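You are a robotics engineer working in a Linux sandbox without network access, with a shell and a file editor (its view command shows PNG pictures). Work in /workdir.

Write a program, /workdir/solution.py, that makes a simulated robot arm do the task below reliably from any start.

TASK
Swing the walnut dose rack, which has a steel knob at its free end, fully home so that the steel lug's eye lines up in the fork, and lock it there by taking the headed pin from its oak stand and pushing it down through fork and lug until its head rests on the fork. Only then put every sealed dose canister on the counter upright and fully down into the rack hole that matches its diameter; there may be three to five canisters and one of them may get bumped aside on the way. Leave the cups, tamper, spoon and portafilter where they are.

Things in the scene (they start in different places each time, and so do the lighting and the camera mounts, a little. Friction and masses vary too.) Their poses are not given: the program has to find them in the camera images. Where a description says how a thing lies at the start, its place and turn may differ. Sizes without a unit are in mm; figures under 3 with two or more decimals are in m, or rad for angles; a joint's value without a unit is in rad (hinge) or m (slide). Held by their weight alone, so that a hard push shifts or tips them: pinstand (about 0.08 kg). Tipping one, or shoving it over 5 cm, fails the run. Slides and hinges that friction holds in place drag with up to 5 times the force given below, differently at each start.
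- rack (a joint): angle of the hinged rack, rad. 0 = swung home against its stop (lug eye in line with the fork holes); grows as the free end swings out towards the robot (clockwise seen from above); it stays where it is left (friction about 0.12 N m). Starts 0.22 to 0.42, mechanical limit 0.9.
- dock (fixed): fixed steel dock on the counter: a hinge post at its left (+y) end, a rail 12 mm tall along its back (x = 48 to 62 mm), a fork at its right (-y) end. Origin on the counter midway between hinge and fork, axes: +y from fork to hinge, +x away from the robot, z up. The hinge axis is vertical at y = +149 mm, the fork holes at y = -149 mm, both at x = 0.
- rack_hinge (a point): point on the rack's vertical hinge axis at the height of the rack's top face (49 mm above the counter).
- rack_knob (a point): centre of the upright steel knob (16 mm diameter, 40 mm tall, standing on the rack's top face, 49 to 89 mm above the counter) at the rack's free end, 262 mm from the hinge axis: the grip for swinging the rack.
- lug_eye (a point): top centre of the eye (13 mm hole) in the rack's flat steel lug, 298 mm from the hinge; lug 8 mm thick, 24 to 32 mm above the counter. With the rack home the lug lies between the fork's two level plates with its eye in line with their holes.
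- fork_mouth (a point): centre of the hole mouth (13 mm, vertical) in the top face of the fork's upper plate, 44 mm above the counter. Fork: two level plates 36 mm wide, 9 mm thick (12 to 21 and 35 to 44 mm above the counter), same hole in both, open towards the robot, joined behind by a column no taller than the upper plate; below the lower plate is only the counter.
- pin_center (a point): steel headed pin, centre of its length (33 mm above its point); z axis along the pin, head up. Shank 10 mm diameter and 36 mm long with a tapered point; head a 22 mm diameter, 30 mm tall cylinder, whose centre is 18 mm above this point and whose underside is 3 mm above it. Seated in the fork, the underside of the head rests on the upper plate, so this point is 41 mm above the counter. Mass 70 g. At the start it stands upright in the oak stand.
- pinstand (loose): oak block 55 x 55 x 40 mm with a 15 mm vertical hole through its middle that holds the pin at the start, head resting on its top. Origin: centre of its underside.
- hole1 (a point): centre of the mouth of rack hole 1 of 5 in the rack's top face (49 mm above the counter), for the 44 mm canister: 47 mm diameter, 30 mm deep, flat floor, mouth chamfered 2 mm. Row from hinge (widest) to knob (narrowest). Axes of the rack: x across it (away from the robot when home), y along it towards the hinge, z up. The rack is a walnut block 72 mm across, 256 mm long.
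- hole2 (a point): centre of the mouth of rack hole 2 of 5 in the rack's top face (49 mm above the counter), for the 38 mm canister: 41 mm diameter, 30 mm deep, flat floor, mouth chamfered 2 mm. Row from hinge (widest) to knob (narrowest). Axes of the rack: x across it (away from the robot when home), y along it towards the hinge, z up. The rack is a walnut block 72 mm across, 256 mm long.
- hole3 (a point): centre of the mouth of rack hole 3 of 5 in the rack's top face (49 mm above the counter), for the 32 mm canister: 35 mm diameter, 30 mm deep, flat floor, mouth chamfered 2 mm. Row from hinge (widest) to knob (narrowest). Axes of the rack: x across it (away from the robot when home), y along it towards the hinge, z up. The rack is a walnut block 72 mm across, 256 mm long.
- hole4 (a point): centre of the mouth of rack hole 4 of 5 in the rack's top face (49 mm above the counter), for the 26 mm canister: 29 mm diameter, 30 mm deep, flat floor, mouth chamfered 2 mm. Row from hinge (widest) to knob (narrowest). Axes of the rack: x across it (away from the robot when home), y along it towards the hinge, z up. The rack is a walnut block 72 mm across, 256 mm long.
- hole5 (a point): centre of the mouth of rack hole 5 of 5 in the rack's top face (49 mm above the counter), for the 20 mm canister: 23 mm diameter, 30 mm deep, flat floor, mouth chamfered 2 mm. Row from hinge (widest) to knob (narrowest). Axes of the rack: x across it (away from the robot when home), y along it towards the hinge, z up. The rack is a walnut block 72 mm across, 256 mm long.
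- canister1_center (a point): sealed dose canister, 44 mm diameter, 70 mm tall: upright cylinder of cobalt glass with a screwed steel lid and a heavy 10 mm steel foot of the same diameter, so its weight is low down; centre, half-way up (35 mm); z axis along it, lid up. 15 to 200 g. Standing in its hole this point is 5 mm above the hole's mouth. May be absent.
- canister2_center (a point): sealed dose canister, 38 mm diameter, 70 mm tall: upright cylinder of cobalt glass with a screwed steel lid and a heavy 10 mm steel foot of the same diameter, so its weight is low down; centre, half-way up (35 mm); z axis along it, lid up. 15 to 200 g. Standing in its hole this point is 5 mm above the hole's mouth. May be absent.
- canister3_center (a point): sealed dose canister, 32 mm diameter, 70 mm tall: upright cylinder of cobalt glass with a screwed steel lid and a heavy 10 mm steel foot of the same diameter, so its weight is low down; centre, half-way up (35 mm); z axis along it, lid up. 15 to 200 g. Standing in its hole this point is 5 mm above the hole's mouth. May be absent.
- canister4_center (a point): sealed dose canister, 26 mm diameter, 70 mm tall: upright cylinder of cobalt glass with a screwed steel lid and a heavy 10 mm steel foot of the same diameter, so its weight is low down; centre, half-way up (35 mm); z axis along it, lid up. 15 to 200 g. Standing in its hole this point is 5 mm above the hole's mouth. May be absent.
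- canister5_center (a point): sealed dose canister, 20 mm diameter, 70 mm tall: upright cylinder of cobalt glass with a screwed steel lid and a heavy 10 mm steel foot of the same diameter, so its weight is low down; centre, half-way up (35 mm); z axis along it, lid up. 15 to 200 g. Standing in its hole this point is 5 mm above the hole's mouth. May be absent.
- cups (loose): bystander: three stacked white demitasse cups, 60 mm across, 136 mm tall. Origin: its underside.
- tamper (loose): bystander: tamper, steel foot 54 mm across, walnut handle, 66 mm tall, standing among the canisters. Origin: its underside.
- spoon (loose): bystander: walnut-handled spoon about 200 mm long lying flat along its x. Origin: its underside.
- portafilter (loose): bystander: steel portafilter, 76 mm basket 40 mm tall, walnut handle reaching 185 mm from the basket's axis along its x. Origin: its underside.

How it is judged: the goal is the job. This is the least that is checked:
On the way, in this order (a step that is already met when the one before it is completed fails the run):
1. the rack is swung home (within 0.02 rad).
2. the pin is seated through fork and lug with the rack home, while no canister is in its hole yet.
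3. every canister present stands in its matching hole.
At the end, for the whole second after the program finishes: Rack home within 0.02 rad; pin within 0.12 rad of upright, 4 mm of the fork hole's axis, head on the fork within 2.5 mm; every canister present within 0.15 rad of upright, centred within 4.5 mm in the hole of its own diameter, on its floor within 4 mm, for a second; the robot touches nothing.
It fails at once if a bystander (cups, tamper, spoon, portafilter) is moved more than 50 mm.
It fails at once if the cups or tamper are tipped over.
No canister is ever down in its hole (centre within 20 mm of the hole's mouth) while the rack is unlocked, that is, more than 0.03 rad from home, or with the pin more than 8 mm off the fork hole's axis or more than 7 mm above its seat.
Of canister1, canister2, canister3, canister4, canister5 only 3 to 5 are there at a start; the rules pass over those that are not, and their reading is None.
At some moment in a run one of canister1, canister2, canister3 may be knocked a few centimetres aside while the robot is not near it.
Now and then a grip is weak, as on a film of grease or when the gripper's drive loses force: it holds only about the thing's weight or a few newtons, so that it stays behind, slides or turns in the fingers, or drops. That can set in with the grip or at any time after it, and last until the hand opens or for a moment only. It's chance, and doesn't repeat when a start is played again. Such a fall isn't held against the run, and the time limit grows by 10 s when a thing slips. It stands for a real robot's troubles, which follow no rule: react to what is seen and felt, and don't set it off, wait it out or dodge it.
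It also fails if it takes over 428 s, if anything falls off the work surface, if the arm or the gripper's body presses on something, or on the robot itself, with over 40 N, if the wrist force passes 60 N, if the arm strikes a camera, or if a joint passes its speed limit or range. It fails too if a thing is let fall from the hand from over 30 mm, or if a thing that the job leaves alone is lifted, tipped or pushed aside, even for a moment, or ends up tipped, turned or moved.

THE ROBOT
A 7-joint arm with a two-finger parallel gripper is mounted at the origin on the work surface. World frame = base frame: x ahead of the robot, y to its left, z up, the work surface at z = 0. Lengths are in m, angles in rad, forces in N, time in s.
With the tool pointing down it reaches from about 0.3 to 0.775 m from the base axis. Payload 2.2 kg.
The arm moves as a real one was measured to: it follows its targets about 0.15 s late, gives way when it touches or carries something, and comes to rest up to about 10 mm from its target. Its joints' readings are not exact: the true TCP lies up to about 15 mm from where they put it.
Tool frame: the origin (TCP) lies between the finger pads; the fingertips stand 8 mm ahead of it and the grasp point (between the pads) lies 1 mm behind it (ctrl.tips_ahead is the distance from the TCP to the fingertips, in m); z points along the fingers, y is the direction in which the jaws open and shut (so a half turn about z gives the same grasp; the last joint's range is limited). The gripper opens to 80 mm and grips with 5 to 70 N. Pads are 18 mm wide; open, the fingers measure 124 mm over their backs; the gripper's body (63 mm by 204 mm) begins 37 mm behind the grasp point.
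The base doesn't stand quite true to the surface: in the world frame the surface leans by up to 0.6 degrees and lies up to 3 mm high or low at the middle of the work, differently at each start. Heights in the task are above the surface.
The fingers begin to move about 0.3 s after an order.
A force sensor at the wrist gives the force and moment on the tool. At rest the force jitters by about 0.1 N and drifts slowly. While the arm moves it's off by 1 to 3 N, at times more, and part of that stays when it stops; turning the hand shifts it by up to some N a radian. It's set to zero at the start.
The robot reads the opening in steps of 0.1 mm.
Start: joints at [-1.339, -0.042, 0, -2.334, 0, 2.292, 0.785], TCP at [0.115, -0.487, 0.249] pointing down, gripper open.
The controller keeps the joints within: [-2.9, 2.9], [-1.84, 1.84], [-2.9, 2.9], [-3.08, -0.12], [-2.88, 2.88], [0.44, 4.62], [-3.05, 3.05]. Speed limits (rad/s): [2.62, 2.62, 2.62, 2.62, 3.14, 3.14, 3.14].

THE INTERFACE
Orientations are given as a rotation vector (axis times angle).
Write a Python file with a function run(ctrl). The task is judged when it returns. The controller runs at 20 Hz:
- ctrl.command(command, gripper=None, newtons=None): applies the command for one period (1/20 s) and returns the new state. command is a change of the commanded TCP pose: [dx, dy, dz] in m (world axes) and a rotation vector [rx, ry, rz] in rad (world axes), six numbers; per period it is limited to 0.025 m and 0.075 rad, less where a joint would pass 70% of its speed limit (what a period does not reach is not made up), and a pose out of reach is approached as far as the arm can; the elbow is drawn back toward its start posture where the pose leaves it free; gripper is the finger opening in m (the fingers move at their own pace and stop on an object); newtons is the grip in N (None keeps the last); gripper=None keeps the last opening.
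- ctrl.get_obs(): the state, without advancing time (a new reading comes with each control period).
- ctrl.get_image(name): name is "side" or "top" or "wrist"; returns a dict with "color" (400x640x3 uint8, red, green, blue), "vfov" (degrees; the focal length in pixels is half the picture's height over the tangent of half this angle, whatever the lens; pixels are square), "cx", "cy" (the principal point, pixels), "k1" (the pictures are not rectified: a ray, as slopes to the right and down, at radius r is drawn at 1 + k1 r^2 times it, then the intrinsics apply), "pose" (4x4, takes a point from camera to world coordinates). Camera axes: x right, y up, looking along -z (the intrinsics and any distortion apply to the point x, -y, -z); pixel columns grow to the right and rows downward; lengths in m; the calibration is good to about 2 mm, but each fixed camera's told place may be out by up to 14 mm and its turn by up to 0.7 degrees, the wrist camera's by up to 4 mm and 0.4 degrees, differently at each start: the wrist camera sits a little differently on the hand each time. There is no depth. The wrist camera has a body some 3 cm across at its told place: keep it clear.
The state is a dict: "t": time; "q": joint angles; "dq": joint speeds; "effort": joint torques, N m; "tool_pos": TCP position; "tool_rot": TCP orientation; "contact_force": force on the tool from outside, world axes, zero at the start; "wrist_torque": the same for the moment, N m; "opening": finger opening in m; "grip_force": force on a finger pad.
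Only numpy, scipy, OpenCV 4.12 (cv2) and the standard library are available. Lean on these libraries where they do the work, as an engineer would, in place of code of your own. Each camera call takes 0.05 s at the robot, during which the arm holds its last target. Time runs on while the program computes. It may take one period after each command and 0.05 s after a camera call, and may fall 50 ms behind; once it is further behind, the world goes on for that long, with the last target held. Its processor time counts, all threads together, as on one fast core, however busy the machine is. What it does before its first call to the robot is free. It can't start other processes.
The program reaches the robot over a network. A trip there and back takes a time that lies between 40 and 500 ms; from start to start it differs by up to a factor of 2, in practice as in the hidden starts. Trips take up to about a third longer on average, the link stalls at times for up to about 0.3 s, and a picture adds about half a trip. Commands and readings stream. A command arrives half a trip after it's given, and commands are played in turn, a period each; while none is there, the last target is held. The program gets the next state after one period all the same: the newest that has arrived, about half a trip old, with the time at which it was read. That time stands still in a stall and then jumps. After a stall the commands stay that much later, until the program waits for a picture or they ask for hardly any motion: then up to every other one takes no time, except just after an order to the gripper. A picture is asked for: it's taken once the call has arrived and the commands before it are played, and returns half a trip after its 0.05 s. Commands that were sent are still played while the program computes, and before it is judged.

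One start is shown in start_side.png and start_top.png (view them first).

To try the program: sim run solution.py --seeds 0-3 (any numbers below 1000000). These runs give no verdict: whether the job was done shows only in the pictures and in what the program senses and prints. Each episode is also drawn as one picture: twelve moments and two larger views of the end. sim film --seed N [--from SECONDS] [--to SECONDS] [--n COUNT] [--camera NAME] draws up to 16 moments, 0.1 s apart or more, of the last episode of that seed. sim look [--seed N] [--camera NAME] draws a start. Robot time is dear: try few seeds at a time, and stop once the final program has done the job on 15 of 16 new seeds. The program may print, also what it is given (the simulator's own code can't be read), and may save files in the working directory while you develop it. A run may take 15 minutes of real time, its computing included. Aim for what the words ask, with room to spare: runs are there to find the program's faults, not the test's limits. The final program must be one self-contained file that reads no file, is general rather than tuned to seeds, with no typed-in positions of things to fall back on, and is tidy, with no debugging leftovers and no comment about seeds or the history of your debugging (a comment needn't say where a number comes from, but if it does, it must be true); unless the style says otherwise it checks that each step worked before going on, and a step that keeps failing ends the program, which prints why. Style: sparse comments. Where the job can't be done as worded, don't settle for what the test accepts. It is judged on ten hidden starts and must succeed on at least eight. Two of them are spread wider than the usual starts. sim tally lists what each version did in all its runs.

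View /workdir/start_side.png

View /workdir/start_top.png

```bash
cd /workdir; ls -la; sim --help; nproc; python3 -V
```

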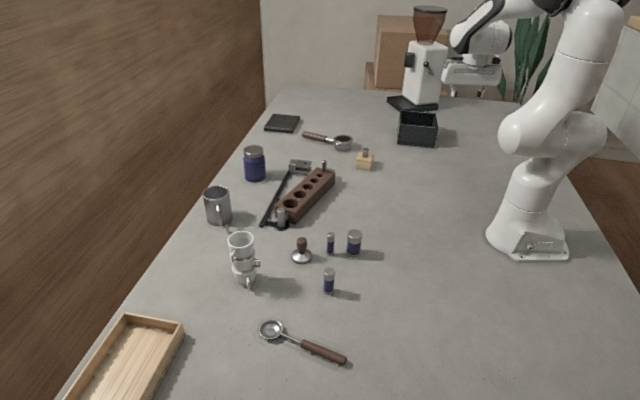

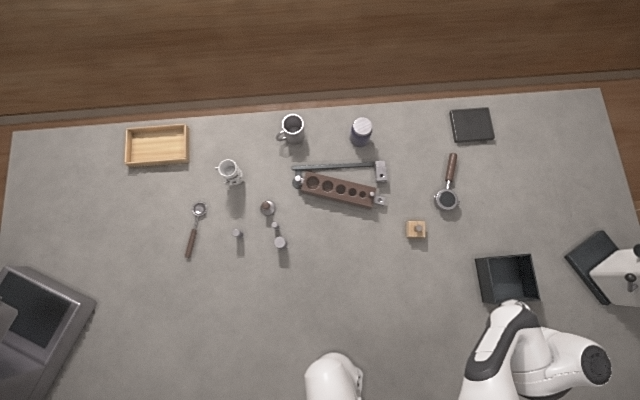

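```text
total 636
drwxr-xr-x  3 agent agent   4096 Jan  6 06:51 .
drwxr-xr-x 23 root  root    4096 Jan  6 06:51 ..
drwxr-xr-x  2 agent agent   4096 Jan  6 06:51 pics
-rw-r--r--  1 agent agent 318600 Jan  1  1970 start_side.png
-rw-r--r--  1 agent agent 317655 Jan  1  1970 start_top.png
usage: sim [-h] {run,look,film,tally} ...

positional arguments:
  {run,look,film,tally}

options:
  -h, --help            show this help message and exit
4
Python 3.13.15
```

```bash
cd /workdir; sim run --help; sim look --help; sim film --help; sim tally --help; ls pics; for s in 1 2 3 4 5 6; do sim look --seed $s --camera top; done; sim look --seed 1 --camera wrist; ls pics
```

```text
usage: sim run [-h] [--seeds SEEDS] [--film] program

positional arguments:
  program

options:
  -h, --help     show this help message and exit
  --seeds SEEDS
  --film
usage: sim look [-h] [--seed SEED] [--camera CAMERA]

options:
  -h, --help       show this help message and exit
  --seed SEED
  --camera CAMERA
usage: sim film [-h] [--seed SEED] [--from START] [--to STOP] [--n N]
                [--camera CAMERA]

options:
  -h, --help       show this help message and exit
  --seed SEED
  --from START
  --to STOP
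  --n N
  --camera CAMERA
usage: sim tally [-h] [program]

positional arguments:
  program

options:
  -h, --help  show this help message and exit
picture: /workdir/pics/look_1.png
picture: /workdir/pics/look_2.png
picture: /workdir/pics/look_3.png
picture: /workdir/pics/look_4.png
picture: /workdir/pics/look_5.png
picture: /workdir/pics/look_6.png
picture: /workdir/pics/look_7.png
look_1.png
look_2.png
look_3.png
look_4.png
look_5.png
look_6.png
look_7.png
```

```bash
cd /workdir; python3 -c "
import cv2,numpy as np
im=[cv2.imread(f'pics/look_{i}.png') for i in range(1,8)]
print([i.shape for i in im])
cv2.imwrite('m.png',np.vstack([np.hstack(im[i:i+2]) for i in (0,2,4)]))"
```

View /workdir/m.png

View /workdir/pics/look_7.png

```text
[(400, 640, 3), (400, 640, 3), (400, 640, 3), (400, 640, 3), (400, 640, 3), (400, 640, 3), (400, 640, 3)]
```

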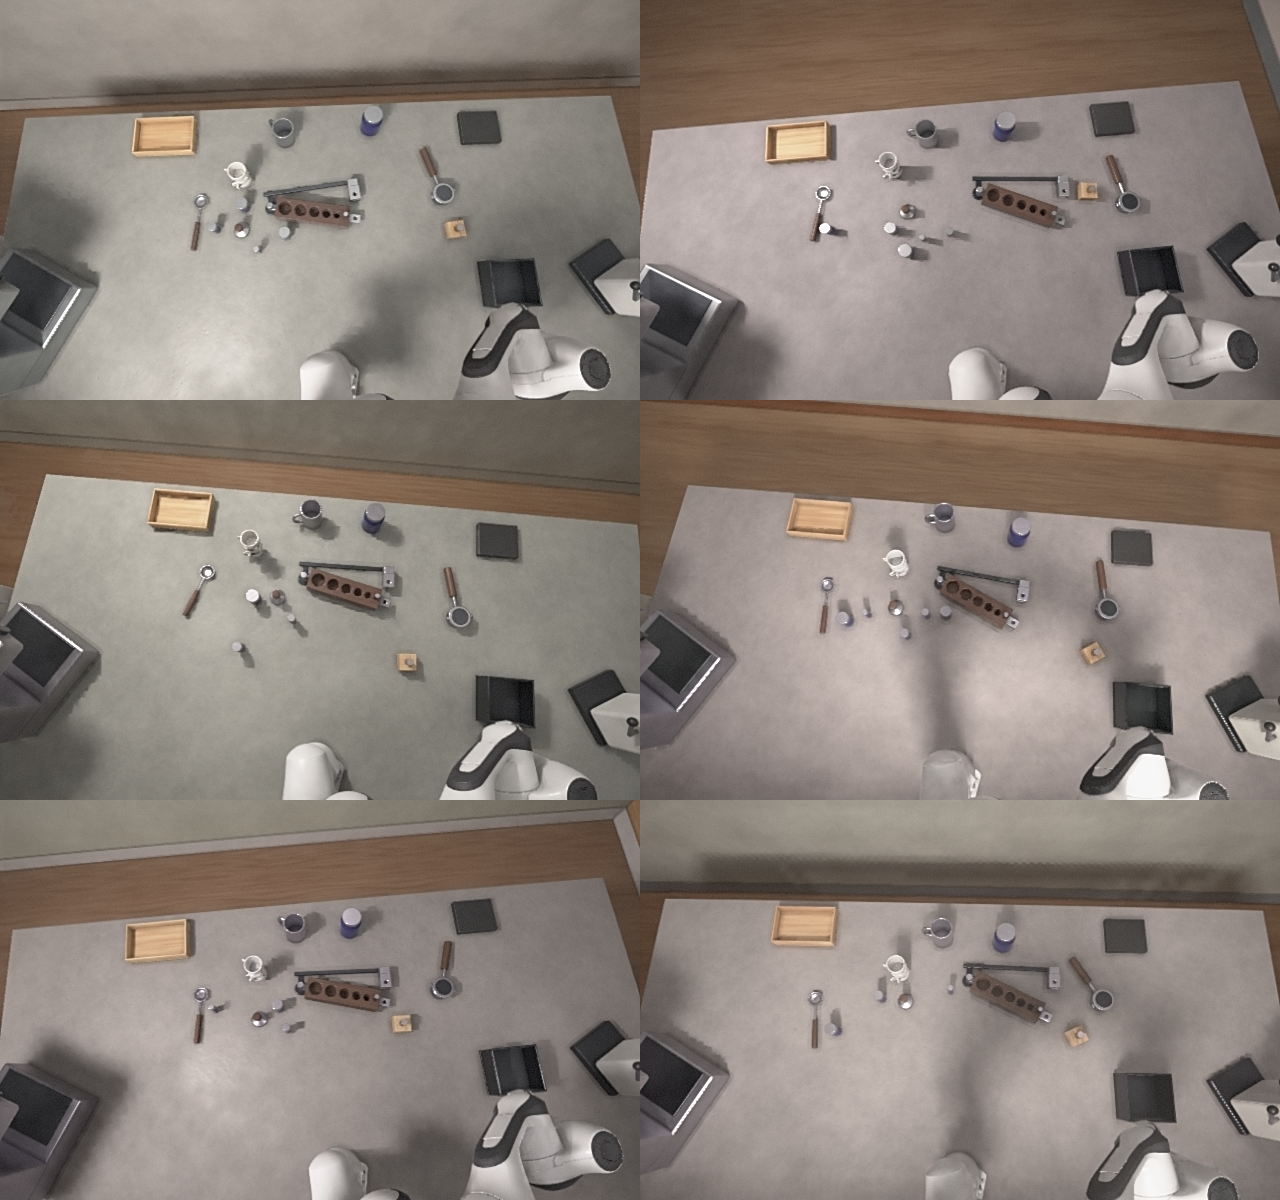

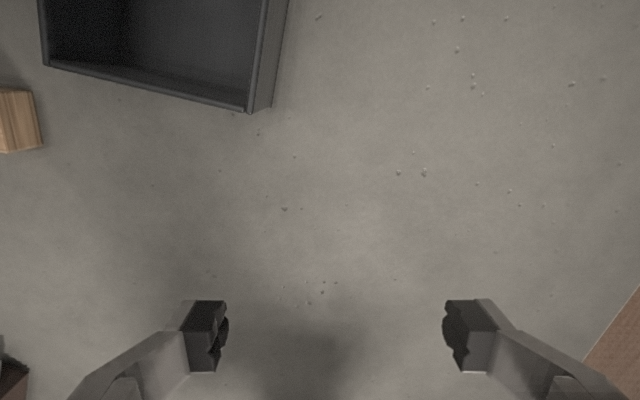

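```bash
cd /workdir; mkdir -p data; cat > probe.py <<'E'
import numpy as np, pickle, time, os
from scipy.spatial.transform import Rotation as R
np.set_printoptions(precision=4,suppress=True,linewidth=150)
def run(ctrl):
    o=ctrl.get_obs(); print(o, ctrl.tips_ahead, [a for a in dir(ctrl) if a[0]!='_'])
    D=[];L=[]
    def snap(n):
        im=ctrl.get_image(n); o=ctrl.get_obs(); D.append((n,im,o))
        T=np.eye(4);T[:3,:3]=R.from_rotvec(o['tool_rot']).as_matrix();T[:3,3]=o['tool_pos']
        return im,T,o
    for n in('top','side','wrist'):
        im,T,o=snap(n); print(n,{k:v for k,v in im.items() if k!='color'},o['t'])
    print(np.linalg.inv(T)@im['pose'])
    S={'p':np.array(o['tool_pos']),'r':R.from_rotvec(o['tool_rot'])}
    def go(p,yaw,v=.25):
        r=R.from_euler('z',yaw)*R.from_euler('x',np.pi)
        d=np.array(p)-S['p']; w=(r*S['r'].inv()).as_rotvec()
        n=int(max(np.linalg.norm(d)/v,np.linalg.norm(w)/.7,.3)*1.5*20)
        s=np.diff((1-np.cos(np.linspace(0,np.pi,n+1)))/2)
        for k in s:
            S['p']=S['p']+d*k
            L.append((S['p'],ctrl.command(np.r_[d*k,w*k])))
        S['r']=r
        for k in range(20): L.append((S['p'],ctrl.command(np.zeros(6))))
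        im,T,o=snap('wrist')
        print(round(o['t'],2),p,yaw,o['tool_pos']-p,(R.from_rotvec(o['tool_rot'])*r.inv()).as_rotvec(),o['contact_force'],o['q'])
        print('   ',(np.linalg.inv(T)@im['pose'])[:3,3])
    print(S['r'].as_matrix())
    go([.38,-.3,.28],-.5)
    for p,y in [([.45,-.25,.25],0),([.48,0,.25],0),([.48,-.1,.16],0),([.48,.05,.16],0),([.45,.15,.25],0),([.45,.3,.25],0),([.35,.25,.22],0),([.45,.2,.22],1.2),([.45,.2,.22],-1.2)]:
        go(p,y)
    snap('top');snap('side')
    k=len(os.listdir('data'))
    pickle.dump((D,L),open(f'data/p{time.time():.0f}_{os.getpid()}.pkl','wb'))
E
sim run probe.py --seeds 1-2; ls data pics
```

```text
seed 1: ran (36.18 s, 0.14 s of it while the program computed)
  peaks (forces smoothed over 0.04 s; joint_speed as a share of its limit): {'wrist_N': 1.67, 'joint_speed': 0.33}
  printed:
    {'t': 0.0, 'q': array([-1.3391, -0.0424,  0.0001, -2.3364,  0.    ,  2.2924,  0.7854]), 'dq': array([-0.0012,  0.0001,  0.0018,  0.0014,  0.0007,  0.001 ,  0.001 ]), 'effort': array([  0.2158, -26.9925,   0.2016,  21.1115,   0.4712,   2.3877,   0.0482]), 'tool_pos': array([ 0.1147, -0.4858,  0.2486]), 'tool_rot': array([-2.4626,  1.949 ,  0.002 ]), 'contact_force': array([0., 0., 0.]), 'wrist_torque': array([ 0.004 , -0.009 ,  0.0027]), 'grip_force': 0.0, 'opening': 0.08054599999999999} 0.008 ['MotionError', 'command', 'get_image', 'get_obs', 'tips_ahead']
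    top {'vfov': 60.53840625675608, 'cx': 322.8433970815134, 'cy': 198.5176199709433, 'k1': -0.011735844961561827, 'pose': array([[-0.0385,  0.9738, -0.2243,  0.2897],
           [-0.9992, -0.0405, -0.0042,  0.0101],
           [-0.0131,  0.2239,  0.9745,  1.2033],
           [ 0.    ,  0.    ,  0.    ,  1.    ]])} 0.4
    side {'vfov': 54.16066975464873, 'cx': 314.9093213515622, 'cy': 196.82583392006512, 'k1': -0.06547134335918954, 'pose': array([[-0.9869,  0.0835, -0.1381,  0.3983],
           [-0.1613, -0.5473,  0.8213,  0.9513],
           [-0.007 ,  0.8328,  0.5536,  0.7067],
           [ 0.    ,  0.    ,  0.    ,  1.    ]])} 0.95
    wrist {'vfov': 66.70151118962376, 'cx': 316.51253552597916, 'cy': 203.38528332032521, 'k1': 0.006228227157361125, 'pose': array([[-0.9733,  0.2151,  0.0805,  0.1404],
           [-0.2297, -0.9103, -0.3443, -0.5585],
           [-0.0008, -0.3536,  0.9354,  0.3334],
           [ 0.    ,  0.    ,  0.    ,  1.    ]])} 1.5167
    [[-0.0001  0.936   0.3521  0.0766]
     [ 1.     -0.0002  0.0008 -0.0083]
     [ 0.0008  0.3521 -0.936  -0.085 ]
     [ 0.      0.      0.      1.    ]]
    [[ 0.2298 -0.9732 -0.0004]
     [-0.9732 -0.2298  0.0016]
     [-0.0016  0.     -1.    ]]
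    5.04 [0.38, -0.3, 0.28] -0.5 [-0.0009  0.0003 -0.0007] [-0.0196 -0.0129 -0.0118] [0.0502 0.5557 0.1129] [-0.8479 -0.1469  0.1783 -2.372   0.0238  2.2496  0.6112]
        [ 0.0765 -0.0082 -0.085 ]
    7.67 [0.45, -0.25, 0.25] 0 [-0.0036  0.0037  0.0005] [ 0.0143  0.0036 -0.0198] [0.2255 0.677  0.1223] [-0.644  -0.0121  0.1367 -2.2917  0.0163  2.2697  0.2873]
        [ 0.0765 -0.0083 -0.085 ]
    10.74 [0.48, 0, 0.25] 0 [-0.0006 -0.0016 -0.0016] [-0.0008  0.0207  0.0133] [0.4064 0.7896 0.0654] [-0.2167 -0.091   0.2125 -2.3871  0.0238  2.2773  0.7512]
        [ 0.0766 -0.0082 -0.0848]
    13.11 [0.48, -0.1, 0.16] 0 [-0.0031  0.0013 -0.0007] [ 0.0115  0.0106 -0.0202] [0.1401 0.9624 0.2663] [-0.2604  0.1015  0.0539 -2.43    0.0065  2.5188  0.5935]
        [ 0.0765 -0.0081 -0.085 ]
    15.57 [0.48, 0.05, 0.16] 0 [-0.0004 -0.     -0.0042] [0.0103 0.0232 0.0045] [0.2768 0.7765 0.0225] [-0.0198  0.1015  0.1197 -2.4405  0.0006  2.5192  0.8798]
        [ 0.0766 -0.0083 -0.085 ]
    17.94 [0.45, 0.15, 0.25] 0 [ 0.0022 -0.0022 -0.0011] [-0.0053 -0.0176  0.0155] [0.3306 0.9434 0.1628] [ 0.1799 -0.1177  0.1382 -2.4266  0.0079  2.3252  1.0818]
        [ 0.0766 -0.0083 -0.0849]
    20.42 [0.45, 0.3, 0.25] 0 [-0.0013 -0.001  -0.0015] [ 0.0194 -0.0089  0.0065] [ 0.2953  0.8228 -0.1532] [ 0.4243  0.0604  0.1618 -2.2147  0.0022  2.2923  1.3632]
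        [ 0.0766 -0.0082 -0.085 ]
    22.65 [0.35, 0.25, 0.22] 0 [ 0.0003 -0.0033 -0.0009] [-0.0217  0.0146  0.0148] [0.1112 0.7474 0.0531] [ 0.513  -0.1809  0.1046 -2.5764  0.0134  2.3721  1.3765]
        [ 0.0766 -0.0083 -0.085 ]
    26.77 [0.45, 0.2, 0.22] 1.2 [-0.0041 -0.0007  0.0006] [ 0.0092 -0.0009 -0.0179] [-0.3563  1.1077  0.0944] [ 0.4909 -0.0271 -0.0726 -2.4032  0.0087  2.3809  0.0154]
        [ 0.0766 -0.0084 -0.085 ]
    33.46 [0.45, 0.2, 0.22] -1.2 [-0.0038 -0.0015  0.0002] [ 0.0075 -0.0009  0.0101] [-0.1071  0.0661  0.2717] [ 0.436  -0.0262 -0.019  -2.4033  0.0087  2.3808  2.3859]
        [ 0.0766 -0.0083 -0.085 ]
seed 2: ran (34.18 s)
  peaks (forces smoothed over 0.04 s; joint_speed as a share of its limit): {'wrist_N': 1.67, 'joint_speed': 0.33}
  printed:
    {'t': 0.0, 'q': array([-1.3391, -0.0424,  0.0002, -2.3364, -0.    ,  2.2924,  0.7854]), 'dq': array([ 0.0008,  0.0012,  0.0008, -0.0002,  0.0006, -0.0002,  0.0003]), 'effort': array([ -0.1128, -26.8917,  -0.1492,  21.1532,   0.4713,   2.394 ,   0.0383]), 'tool_pos': array([ 0.1147, -0.4858,  0.2486]), 'tool_rot': array([-2.4627,  1.9489,  0.002 ]), 'contact_force': array([0., 0., 0.]), 'wrist_torque': array([ 0.001 ,  0.0052, -0.0028]), 'grip_force': 0.0, 'opening': 0.08054599999999999} 0.008 ['MotionError', 'command', 'get_image', 'get_obs', 'tips_ahead']
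    top {'vfov': 60.53840625675608, 'cx': 322.8433970815134, 'cy': 198.5176199709433, 'k1': -0.011735844961561827, 'pose': array([[-0.0985,  0.9675, -0.2329,  0.2958],
           [-0.9951, -0.0973,  0.0168,  0.0136],
           [-0.0064,  0.2334,  0.9724,  1.216 ],
           [ 0.    ,  0.    ,  0.    ,  1.    ]])} 0.2917
    side {'vfov': 54.16066975464873, 'cx': 314.9093213515622, 'cy': 196.82583392006512, 'k1': -0.06547134335918954, 'pose': array([[-0.9812,  0.1062, -0.1612,  0.3904],
           [-0.193 , -0.5557,  0.8087,  0.9538],
           [-0.0037,  0.8246,  0.5657,  0.7353],
           [ 0.    ,  0.    ,  0.    ,  1.    ]])} 0.7333
    wrist {'vfov': 66.70151118962376, 'cx': 316.51253552597916, 'cy': 203.38528332032521, 'k1': 0.006228227157361125, 'pose': array([[-0.9733,  0.2152,  0.0805,  0.1404],
           [-0.2297, -0.9103, -0.3443, -0.5585],
           [-0.0008, -0.3536,  0.9354,  0.3334],
           [ 0.    ,  0.    ,  0.    ,  1.    ]])} 1.1667
    [[-0.      0.936   0.3521  0.0766]
     [ 1.     -0.0003  0.0008 -0.0083]
     [ 0.0008  0.3521 -0.936  -0.085 ]
     [ 0.      0.      0.      1.    ]]
    [[ 0.2298 -0.9732 -0.0004]
     [-0.9732 -0.2298  0.0016]
     [-0.0016  0.     -1.    ]]
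    4.57 [0.38, -0.3, 0.28] -0.5 [-0.0009  0.0002 -0.0007] [-0.0197 -0.0129 -0.0119] [0.1574 0.0946 0.1992] [-0.8488 -0.147   0.1791 -2.3721  0.0239  2.2496  0.6112]
        [ 0.0766 -0.0082 -0.085 ]
    7.05 [0.45, -0.25, 0.25] 0 [-0.0036  0.0037  0.0005] [ 0.0143  0.0035 -0.0198] [-0.0401 -0.0787  0.0134] [-0.6449 -0.0119  0.1375 -2.2916  0.0163  2.2698  0.2873]
        [ 0.0766 -0.0083 -0.085 ]
    9.99 [0.48, 0, 0.25] 0 [-0.0007 -0.0016 -0.0016] [-0.0011  0.0207  0.0134] [-0.1736  0.1889  0.1176] [-0.218  -0.0911  0.2138 -2.3872  0.0236  2.2774  0.7512]
        [ 0.0766 -0.0082 -0.0848]
    12.23 [0.48, -0.1, 0.16] 0 [-0.0029  0.0012 -0.0009] [ 0.0115  0.0106 -0.0199] [ 0.1582 -0.043   0.1706] [-0.2601  0.1025  0.0535 -2.4295  0.0064  2.5192  0.5933]
        [ 0.0765 -0.0081 -0.085 ]
    14.57 [0.48, 0.05, 0.16] 0 [-0.0002 -0.     -0.0043] [0.0104 0.0232 0.0045] [0.0833 0.1623 0.0166] [-0.0205  0.102   0.1204 -2.44    0.0006  2.5192  0.8798]
        [ 0.0766 -0.0083 -0.085 ]
    16.81 [0.45, 0.15, 0.25] 0 [ 0.0021 -0.0023 -0.0012] [-0.0054 -0.0179  0.0155] [ 0.1248  0.0825 -0.0001] [ 0.1788 -0.1181  0.1392 -2.4272  0.0079  2.3256  1.0818]
        [ 0.0766 -0.0083 -0.0849]
    19.27 [0.45, 0.3, 0.25] 0 [-0.0014 -0.001  -0.0014] [ 0.0195 -0.009   0.0065] [-0.1684  0.3054  0.0778] [ 0.4252  0.06    0.161  -2.2149  0.0023  2.2924  1.3632]
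        [ 0.0766 -0.0082 -0.085 ]
    21.36 [0.35, 0.25, 0.22] 0 [ 0.0004 -0.0034 -0.0009] [-0.0218  0.0145  0.0149] [-0.2247  0.2323  0.1674] [ 0.5123 -0.1809  0.1052 -2.5764  0.0133  2.3721  1.3764]
        [ 0.0766 -0.0083 -0.085 ]
    25.35 [0.45, 0.2, 0.22] 1.2 [-0.0041 -0.0007  0.0006] [ 0.0092 -0.0009 -0.0179] [-0.5101  0.0335  0.003 ] [ 0.4913 -0.0272 -0.0729 -2.4033  0.0087  2.3808  0.0154]
        [ 0.0766 -0.0083 -0.085 ]
    31.9 [0.45, 0.2, 0.22] -1.2 [-0.0038 -0.0015  0.0002] [ 0.0075 -0.0009  0.0101] [-0.0526 -0.2038  0.0468] [ 0.4359 -0.0263 -0.019  -2.4033  0.0087  2.3808  2.3859]
        [ 0.0766 -0.0083 -0.085 ]
seed 1 drawn, picture: /workdir/pics/film_2_1.png
seed 2 drawn, picture: /workdir/pics/film_2_2.png
2 run
data:
p1799218425_1293.pkl
p1799218426_1292.pkl

pics:
film_2_1.png
film_2_2.png
look_1.png
look_2.png
look_3.png
look_4.png
look_5.png
look_6.png
look_7.png
```

```bash
cd /workdir; python3 -c "
import cv2,numpy as np,pickle,glob
for j,f in enumerate(sorted(glob.glob('data/p*'))):
  D,L=pickle.load(open(f,'rb'))
  im=[d[1]['color'][...,::-1] for d in D[3:15]]
  cv2.imwrite(f'm{j}.png',np.vstack([np.hstack(im[i:i+3]) for i in (0,3,6,9)]))"
```

View /workdir/m0.png

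View /workdir/m1.png

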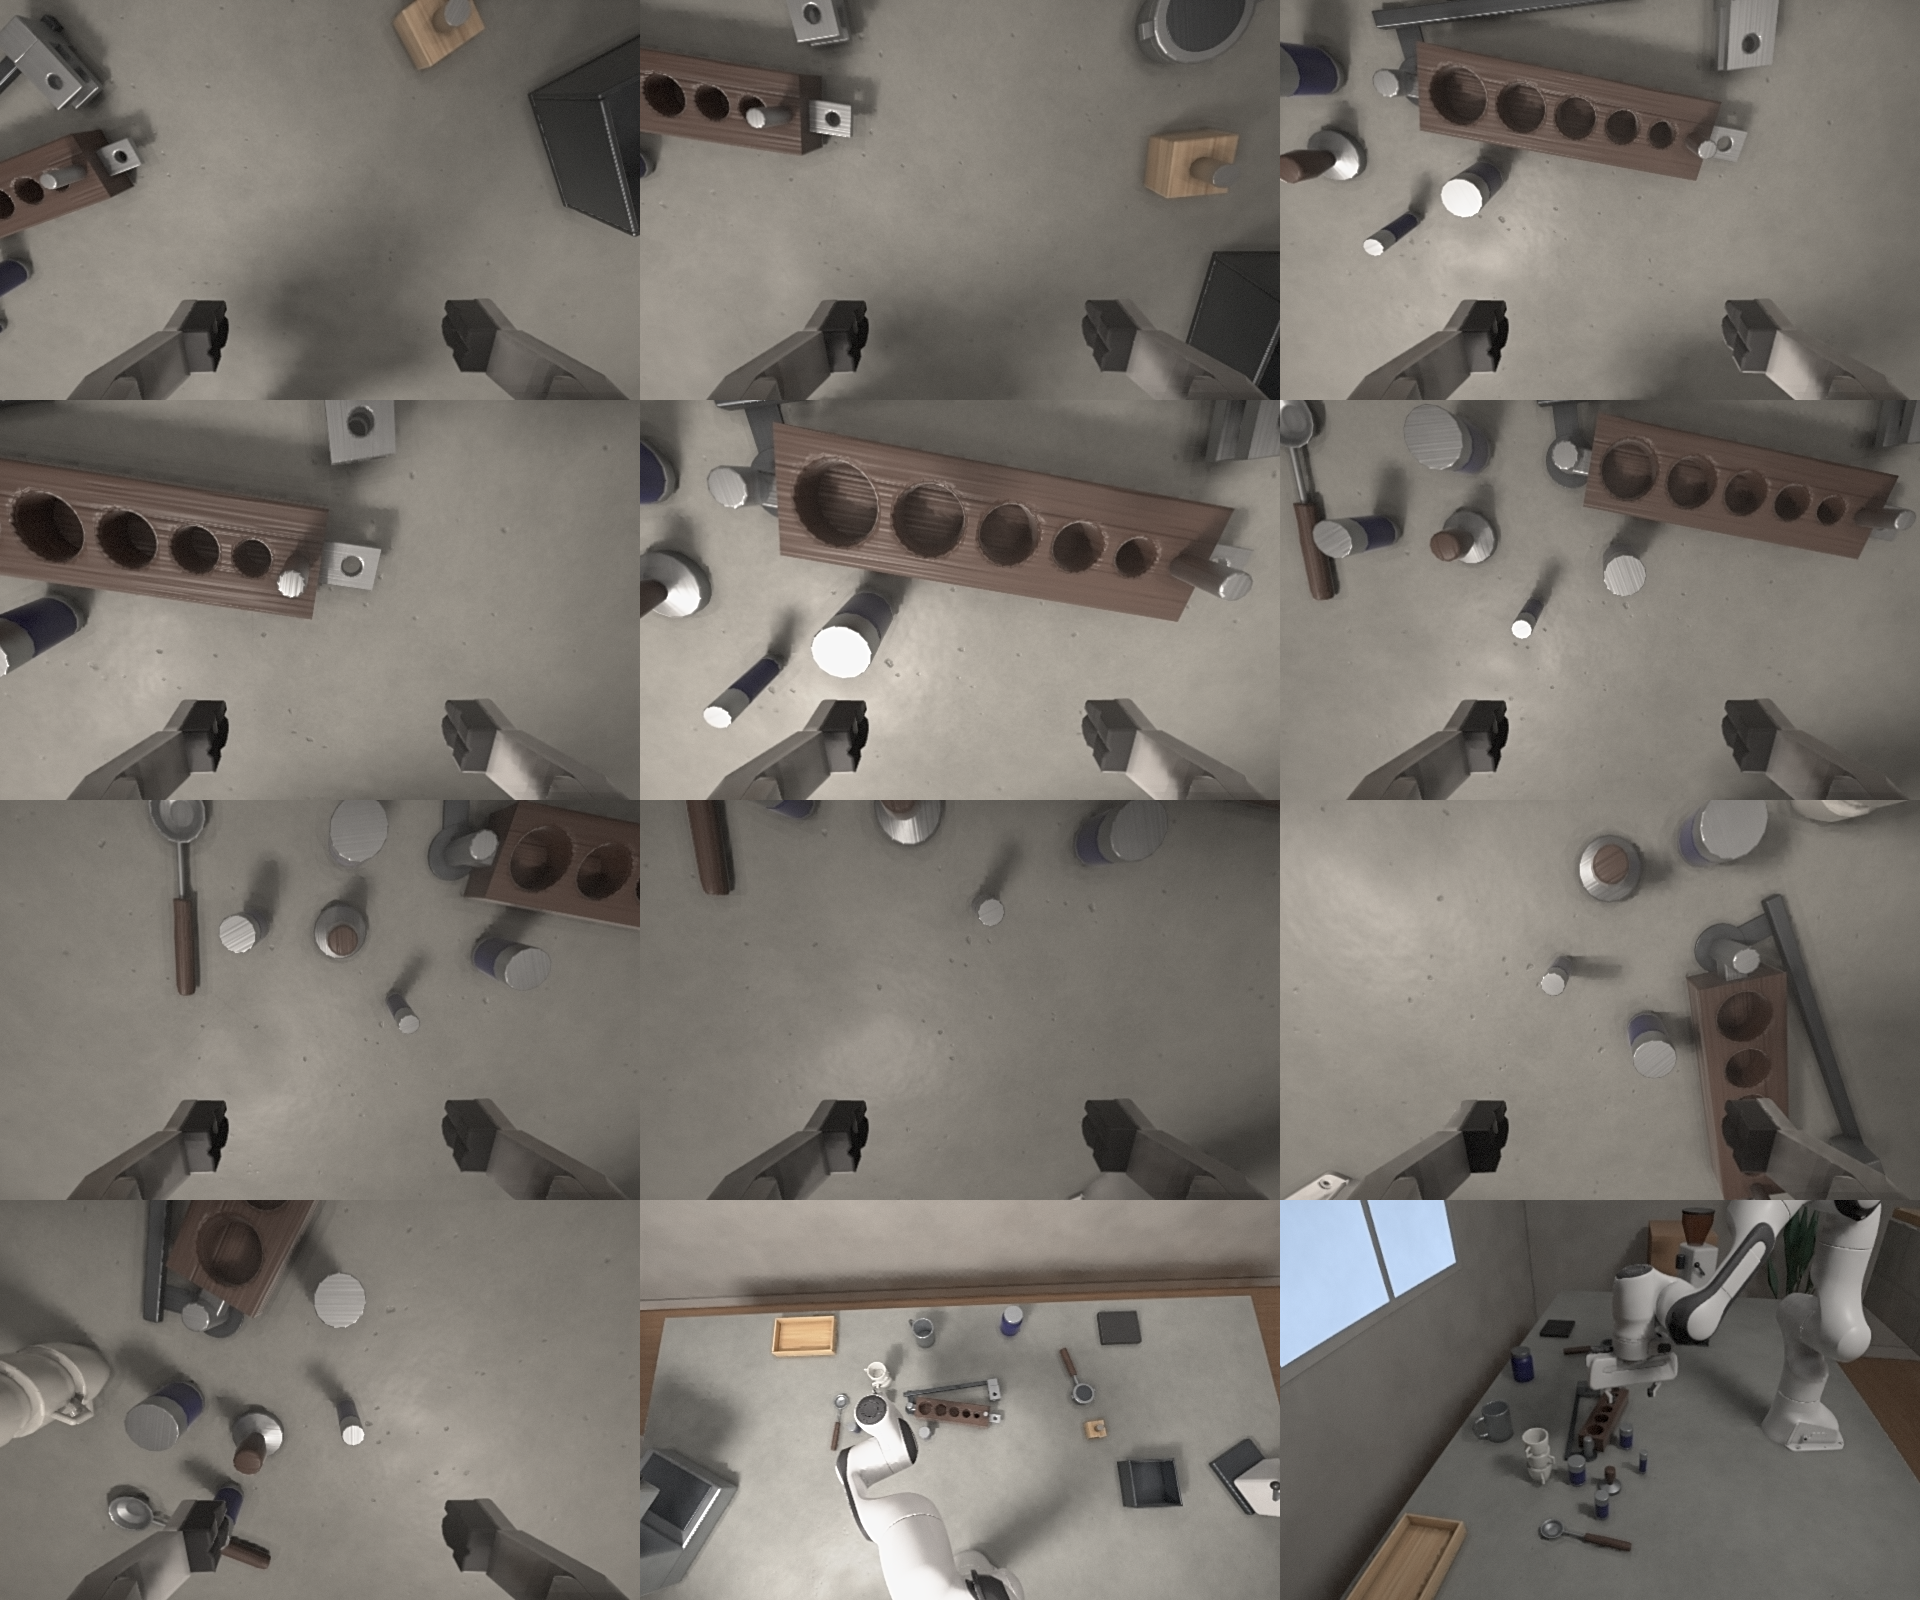

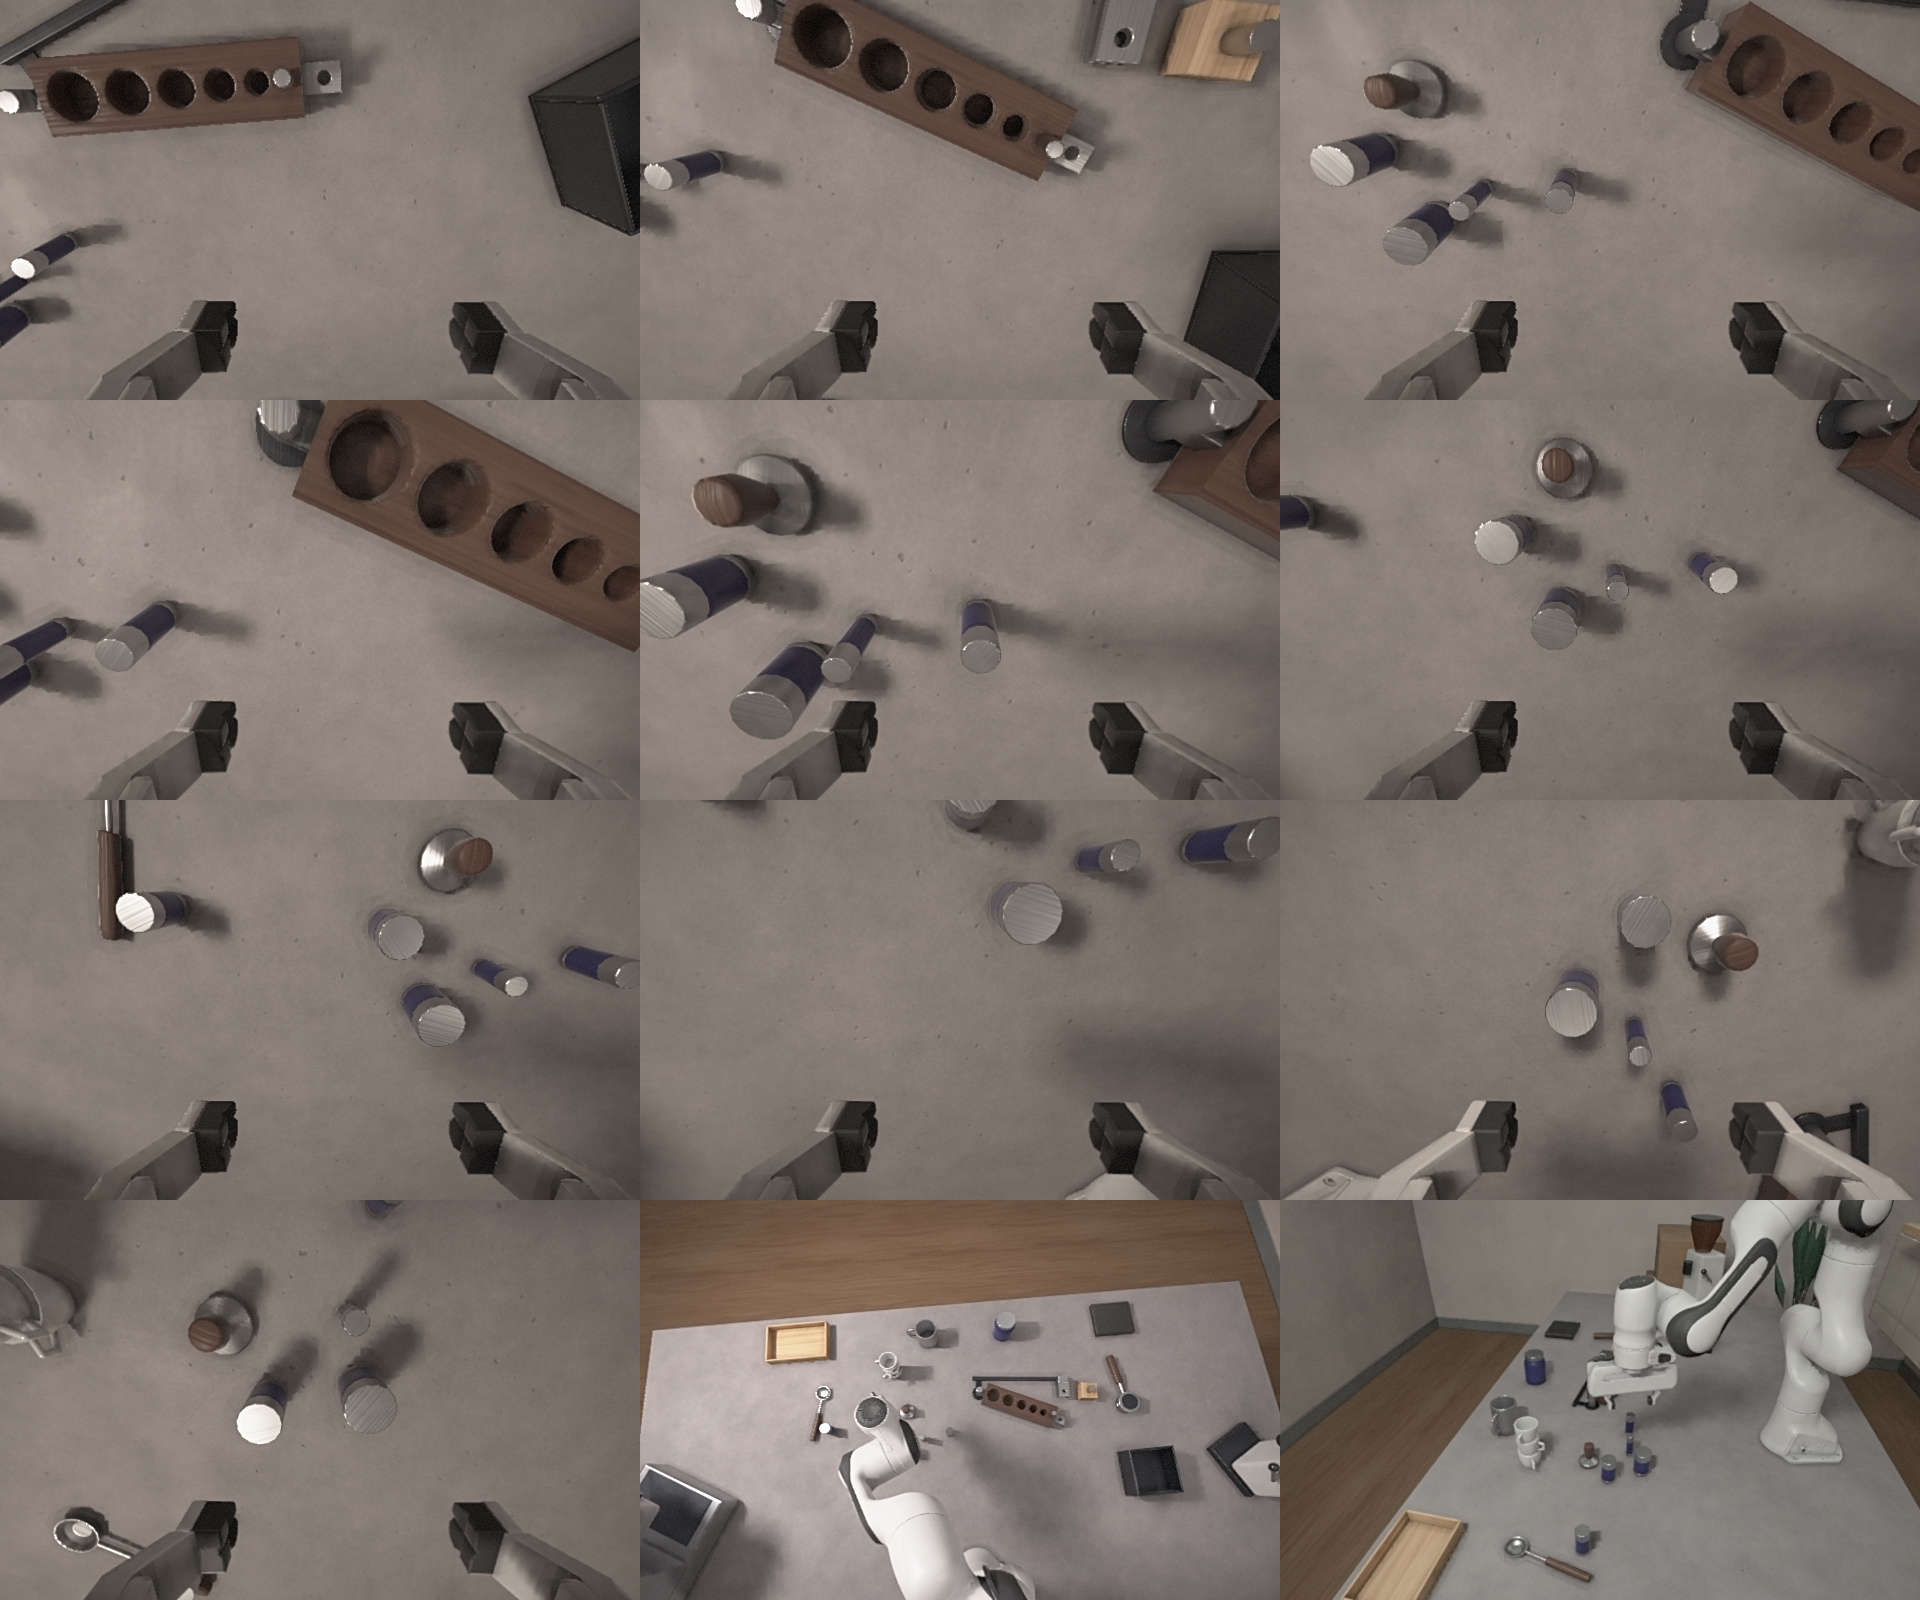

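```bash
cd /workdir; python3 -c "
import cv2,numpy as np,pickle,glob
fs=sorted(glob.glob('data/p*'))
A,L=pickle.load(open(fs[0],'rb'));B,_=pickle.load(open(fs[1],'rb'))
def c(D,i,x,y,w=200,h=150): return cv2.resize(D[i][1]['color'][y:y+h,x:x+w,::-1],None,fx=3,fy=3,interpolation=cv2.INTER_CUBIC)
cv2.imwrite('m.png',np.vstack([np.hstack([c(A,6,220,0),c(A,6,200,100),c(A,7,110,30)]),np.hstack([c(B,7,0,150),c(B,4,430,0),c(A,4,440,90)]),np.hstack([c(A,6,100,250),c(A,6,400,250),c(B,6,100,250)])]))
import matplotlib
" ; python3 -c "
import numpy as np,pickle,glob
np.set_printoptions(precision=1,suppress=True,linewidth=150)
A,L=pickle.load(open(sorted(glob.glob('/workdir/data/p*'))[0],'rb'))
for p,o in L[150:240:2]: print(round(o['t'],2),p*1e3,(o['tool_pos']-p)*1e3,o['contact_force'])
"
```

View /workdir/m.png

```text
10.79 [480.   -1.  249.1] [-0.6 -0.6 -0.7] [0.3 0.8 0.1]
10.88 [480.   -8.4 242.4] [-0.6  6.9  6. ] [0.5 0.7 0.1]
10.98 [480.  -22.2 230. ] [-0.6 20.7 18.4] [0.3 0.7 0.1]
11.09 [480.  -40.2 213.8] [-0.6 38.7 34.6] [0.3 0.6 0. ]
11.19 [480.  -59.8 196.2] [-0.6 58.1 52.2] [0.2 1.1 0.2]
11.28 [480.  -77.8 180. ] [-1.  74.6 67.8] [0.6 2.2 0.8]
11.38 [480.  -91.6 167.6] [-2.7 82.1 76.2] [0.3 1.6 1.5]
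11.49 [480.  -99.  160.9] [-5.  76.2 71.8] [0.1 1.2 0.1]
11.57 [ 480. -100.  160.] [-6.2 62.4 59.3] [-0.8  1.2  0.8]
11.69 [ 480. -100.  160.] [-6.9 38.7 37.5] [-0.9  0.5 -1.5]
11.79 [ 480. -100.  160.] [-6.9 20.4 19.7] [ 1.3  0.6 -0.5]
11.89 [ 480. -100.  160.] [-7.1  8.   6. ] [-0.6  0.9  0.4]
11.99 [ 480. -100.  160.] [-6.4  2.2 -1.2] [ 0.7 -1.  -1. ]
12.09 [ 480. -100.  160.] [-4.9  1.4 -2.1] [ 0.7  0.8 -0.6]
12.19 [ 480. -100.  160.] [-3.5  1.1 -1. ] [0.  0.9 0.5]
12.29 [ 480. -100.  160.] [-3.1  1.  -0.7] [0.2 1.  0.2]
12.38 [ 480. -100.  160.] [-3.1  1.  -0.7] [0.2 0.7 0. ]
12.49 [ 480. -100.  160.] [-3.1  1.  -0.7] [0.1 0.8 0.3]
13.16 [480.  -98.9 160. ] [-3.1  0.1 -0.7] [0.1 0.7 0.2]
13.26 [480. -90. 160.] [-3.1 -8.8 -0.7] [0.1 0.9 0.2]
13.35 [480.  -73.2 160. ] [ -3.1 -25.5  -0.7] [0.2 0.9 0.3]
13.46 [480.  -50.7 160. ] [ -3.1 -48.1  -0.7] [0.3 0.9 0.2]
13.56 [480. -25. 160.] [ -3.1 -73.7  -0.7] [0.1 0.7 0.3]
13.64 [480.    0.7 160. ] [ -2.9 -98.3  -0.7] [ 0.2 -0.  -0.2]
13.76 [480.   23.2 160. ] [  -1.4 -113.1   -0.7] [ 0.8 -1.1  0.6]
13.86 [480.  40. 160.] [   0.5 -113.6   -1.4] [ 1.  -0.6 -1.4]
13.96 [480.   48.9 160. ] [  1.8 -98.2  -2.7] [-0.1  1.6  0.7]
14.06 [480.  50. 160.] [  2.3 -71.1  -3.9] [ 0.5 -0.2  0.1]
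14.16 [480.  50. 160.] [  2.1 -43.7  -4.2] [1.1 2.2 1.7]
14.25 [480.  50. 160.] [  1.4 -22.7  -4.1] [0.2 0.7 2.2]
14.36 [480.  50. 160.] [ 0.1 -5.3 -4.1] [-0.5  1.9  0.6]
14.46 [480.  50. 160.] [-0.6  2.  -4. ] [-0.2  2.7 -0.3]
14.56 [480.  50. 160.] [-0.6  2.5 -4. ] [ 0.1  1.3 -0.2]
14.66 [480.  50. 160.] [-0.5  1.3 -4.1] [0.5 0.7 0.1]
14.75 [480.  50. 160.] [-0.4  0.4 -4.1] [ 0.5  0.6 -0.1]
14.86 [480.  50. 160.] [-0.4 -0.  -4.1] [0.4 0.8 0.2]
14.96 [480.  50. 160.] [-0.4 -0.  -4.1] [ 0.3  0.8 -0.1]
15.62 [479.7  51.  160.9] [-0.1 -1.  -5.1] [ 0.3  0.7 -0.1]
15.72 [477.5  58.4 167.6] [  2.1  -8.4 -11.8] [ 0.3  0.6 -0.1]
15.82 [473.3  72.2 180. ] [  6.3 -22.3 -24.2] [ 0.3  0.9 -0.1]
15.93 [467.9  90.2 196.2] [ 11.7 -40.3 -40.5] [ 0.2  0.9 -0.2]
16.02 [462.1 109.8 213.8] [ 17.5 -59.8 -58. ] [ 0.1  0.7 -0. ]
16.12 [456.7 127.8 230. ] [ 23.1 -76.3 -73.3] [-0.2 -0.5 -1.1]
16.22 [452.5 141.6 242.4] [ 28.2 -84.1 -81.4] [-0.9 -0.7 -1.7]
16.32 [450.3 149.  249.1] [ 30.6 -77.5 -77.7] [ 1.7  0.5 -0.4]
Traceback (most recent call last):
  File "<string>", line 7, in <module>
    import matplotlib
ModuleNotFoundError: No module named 'matplotlib'
```

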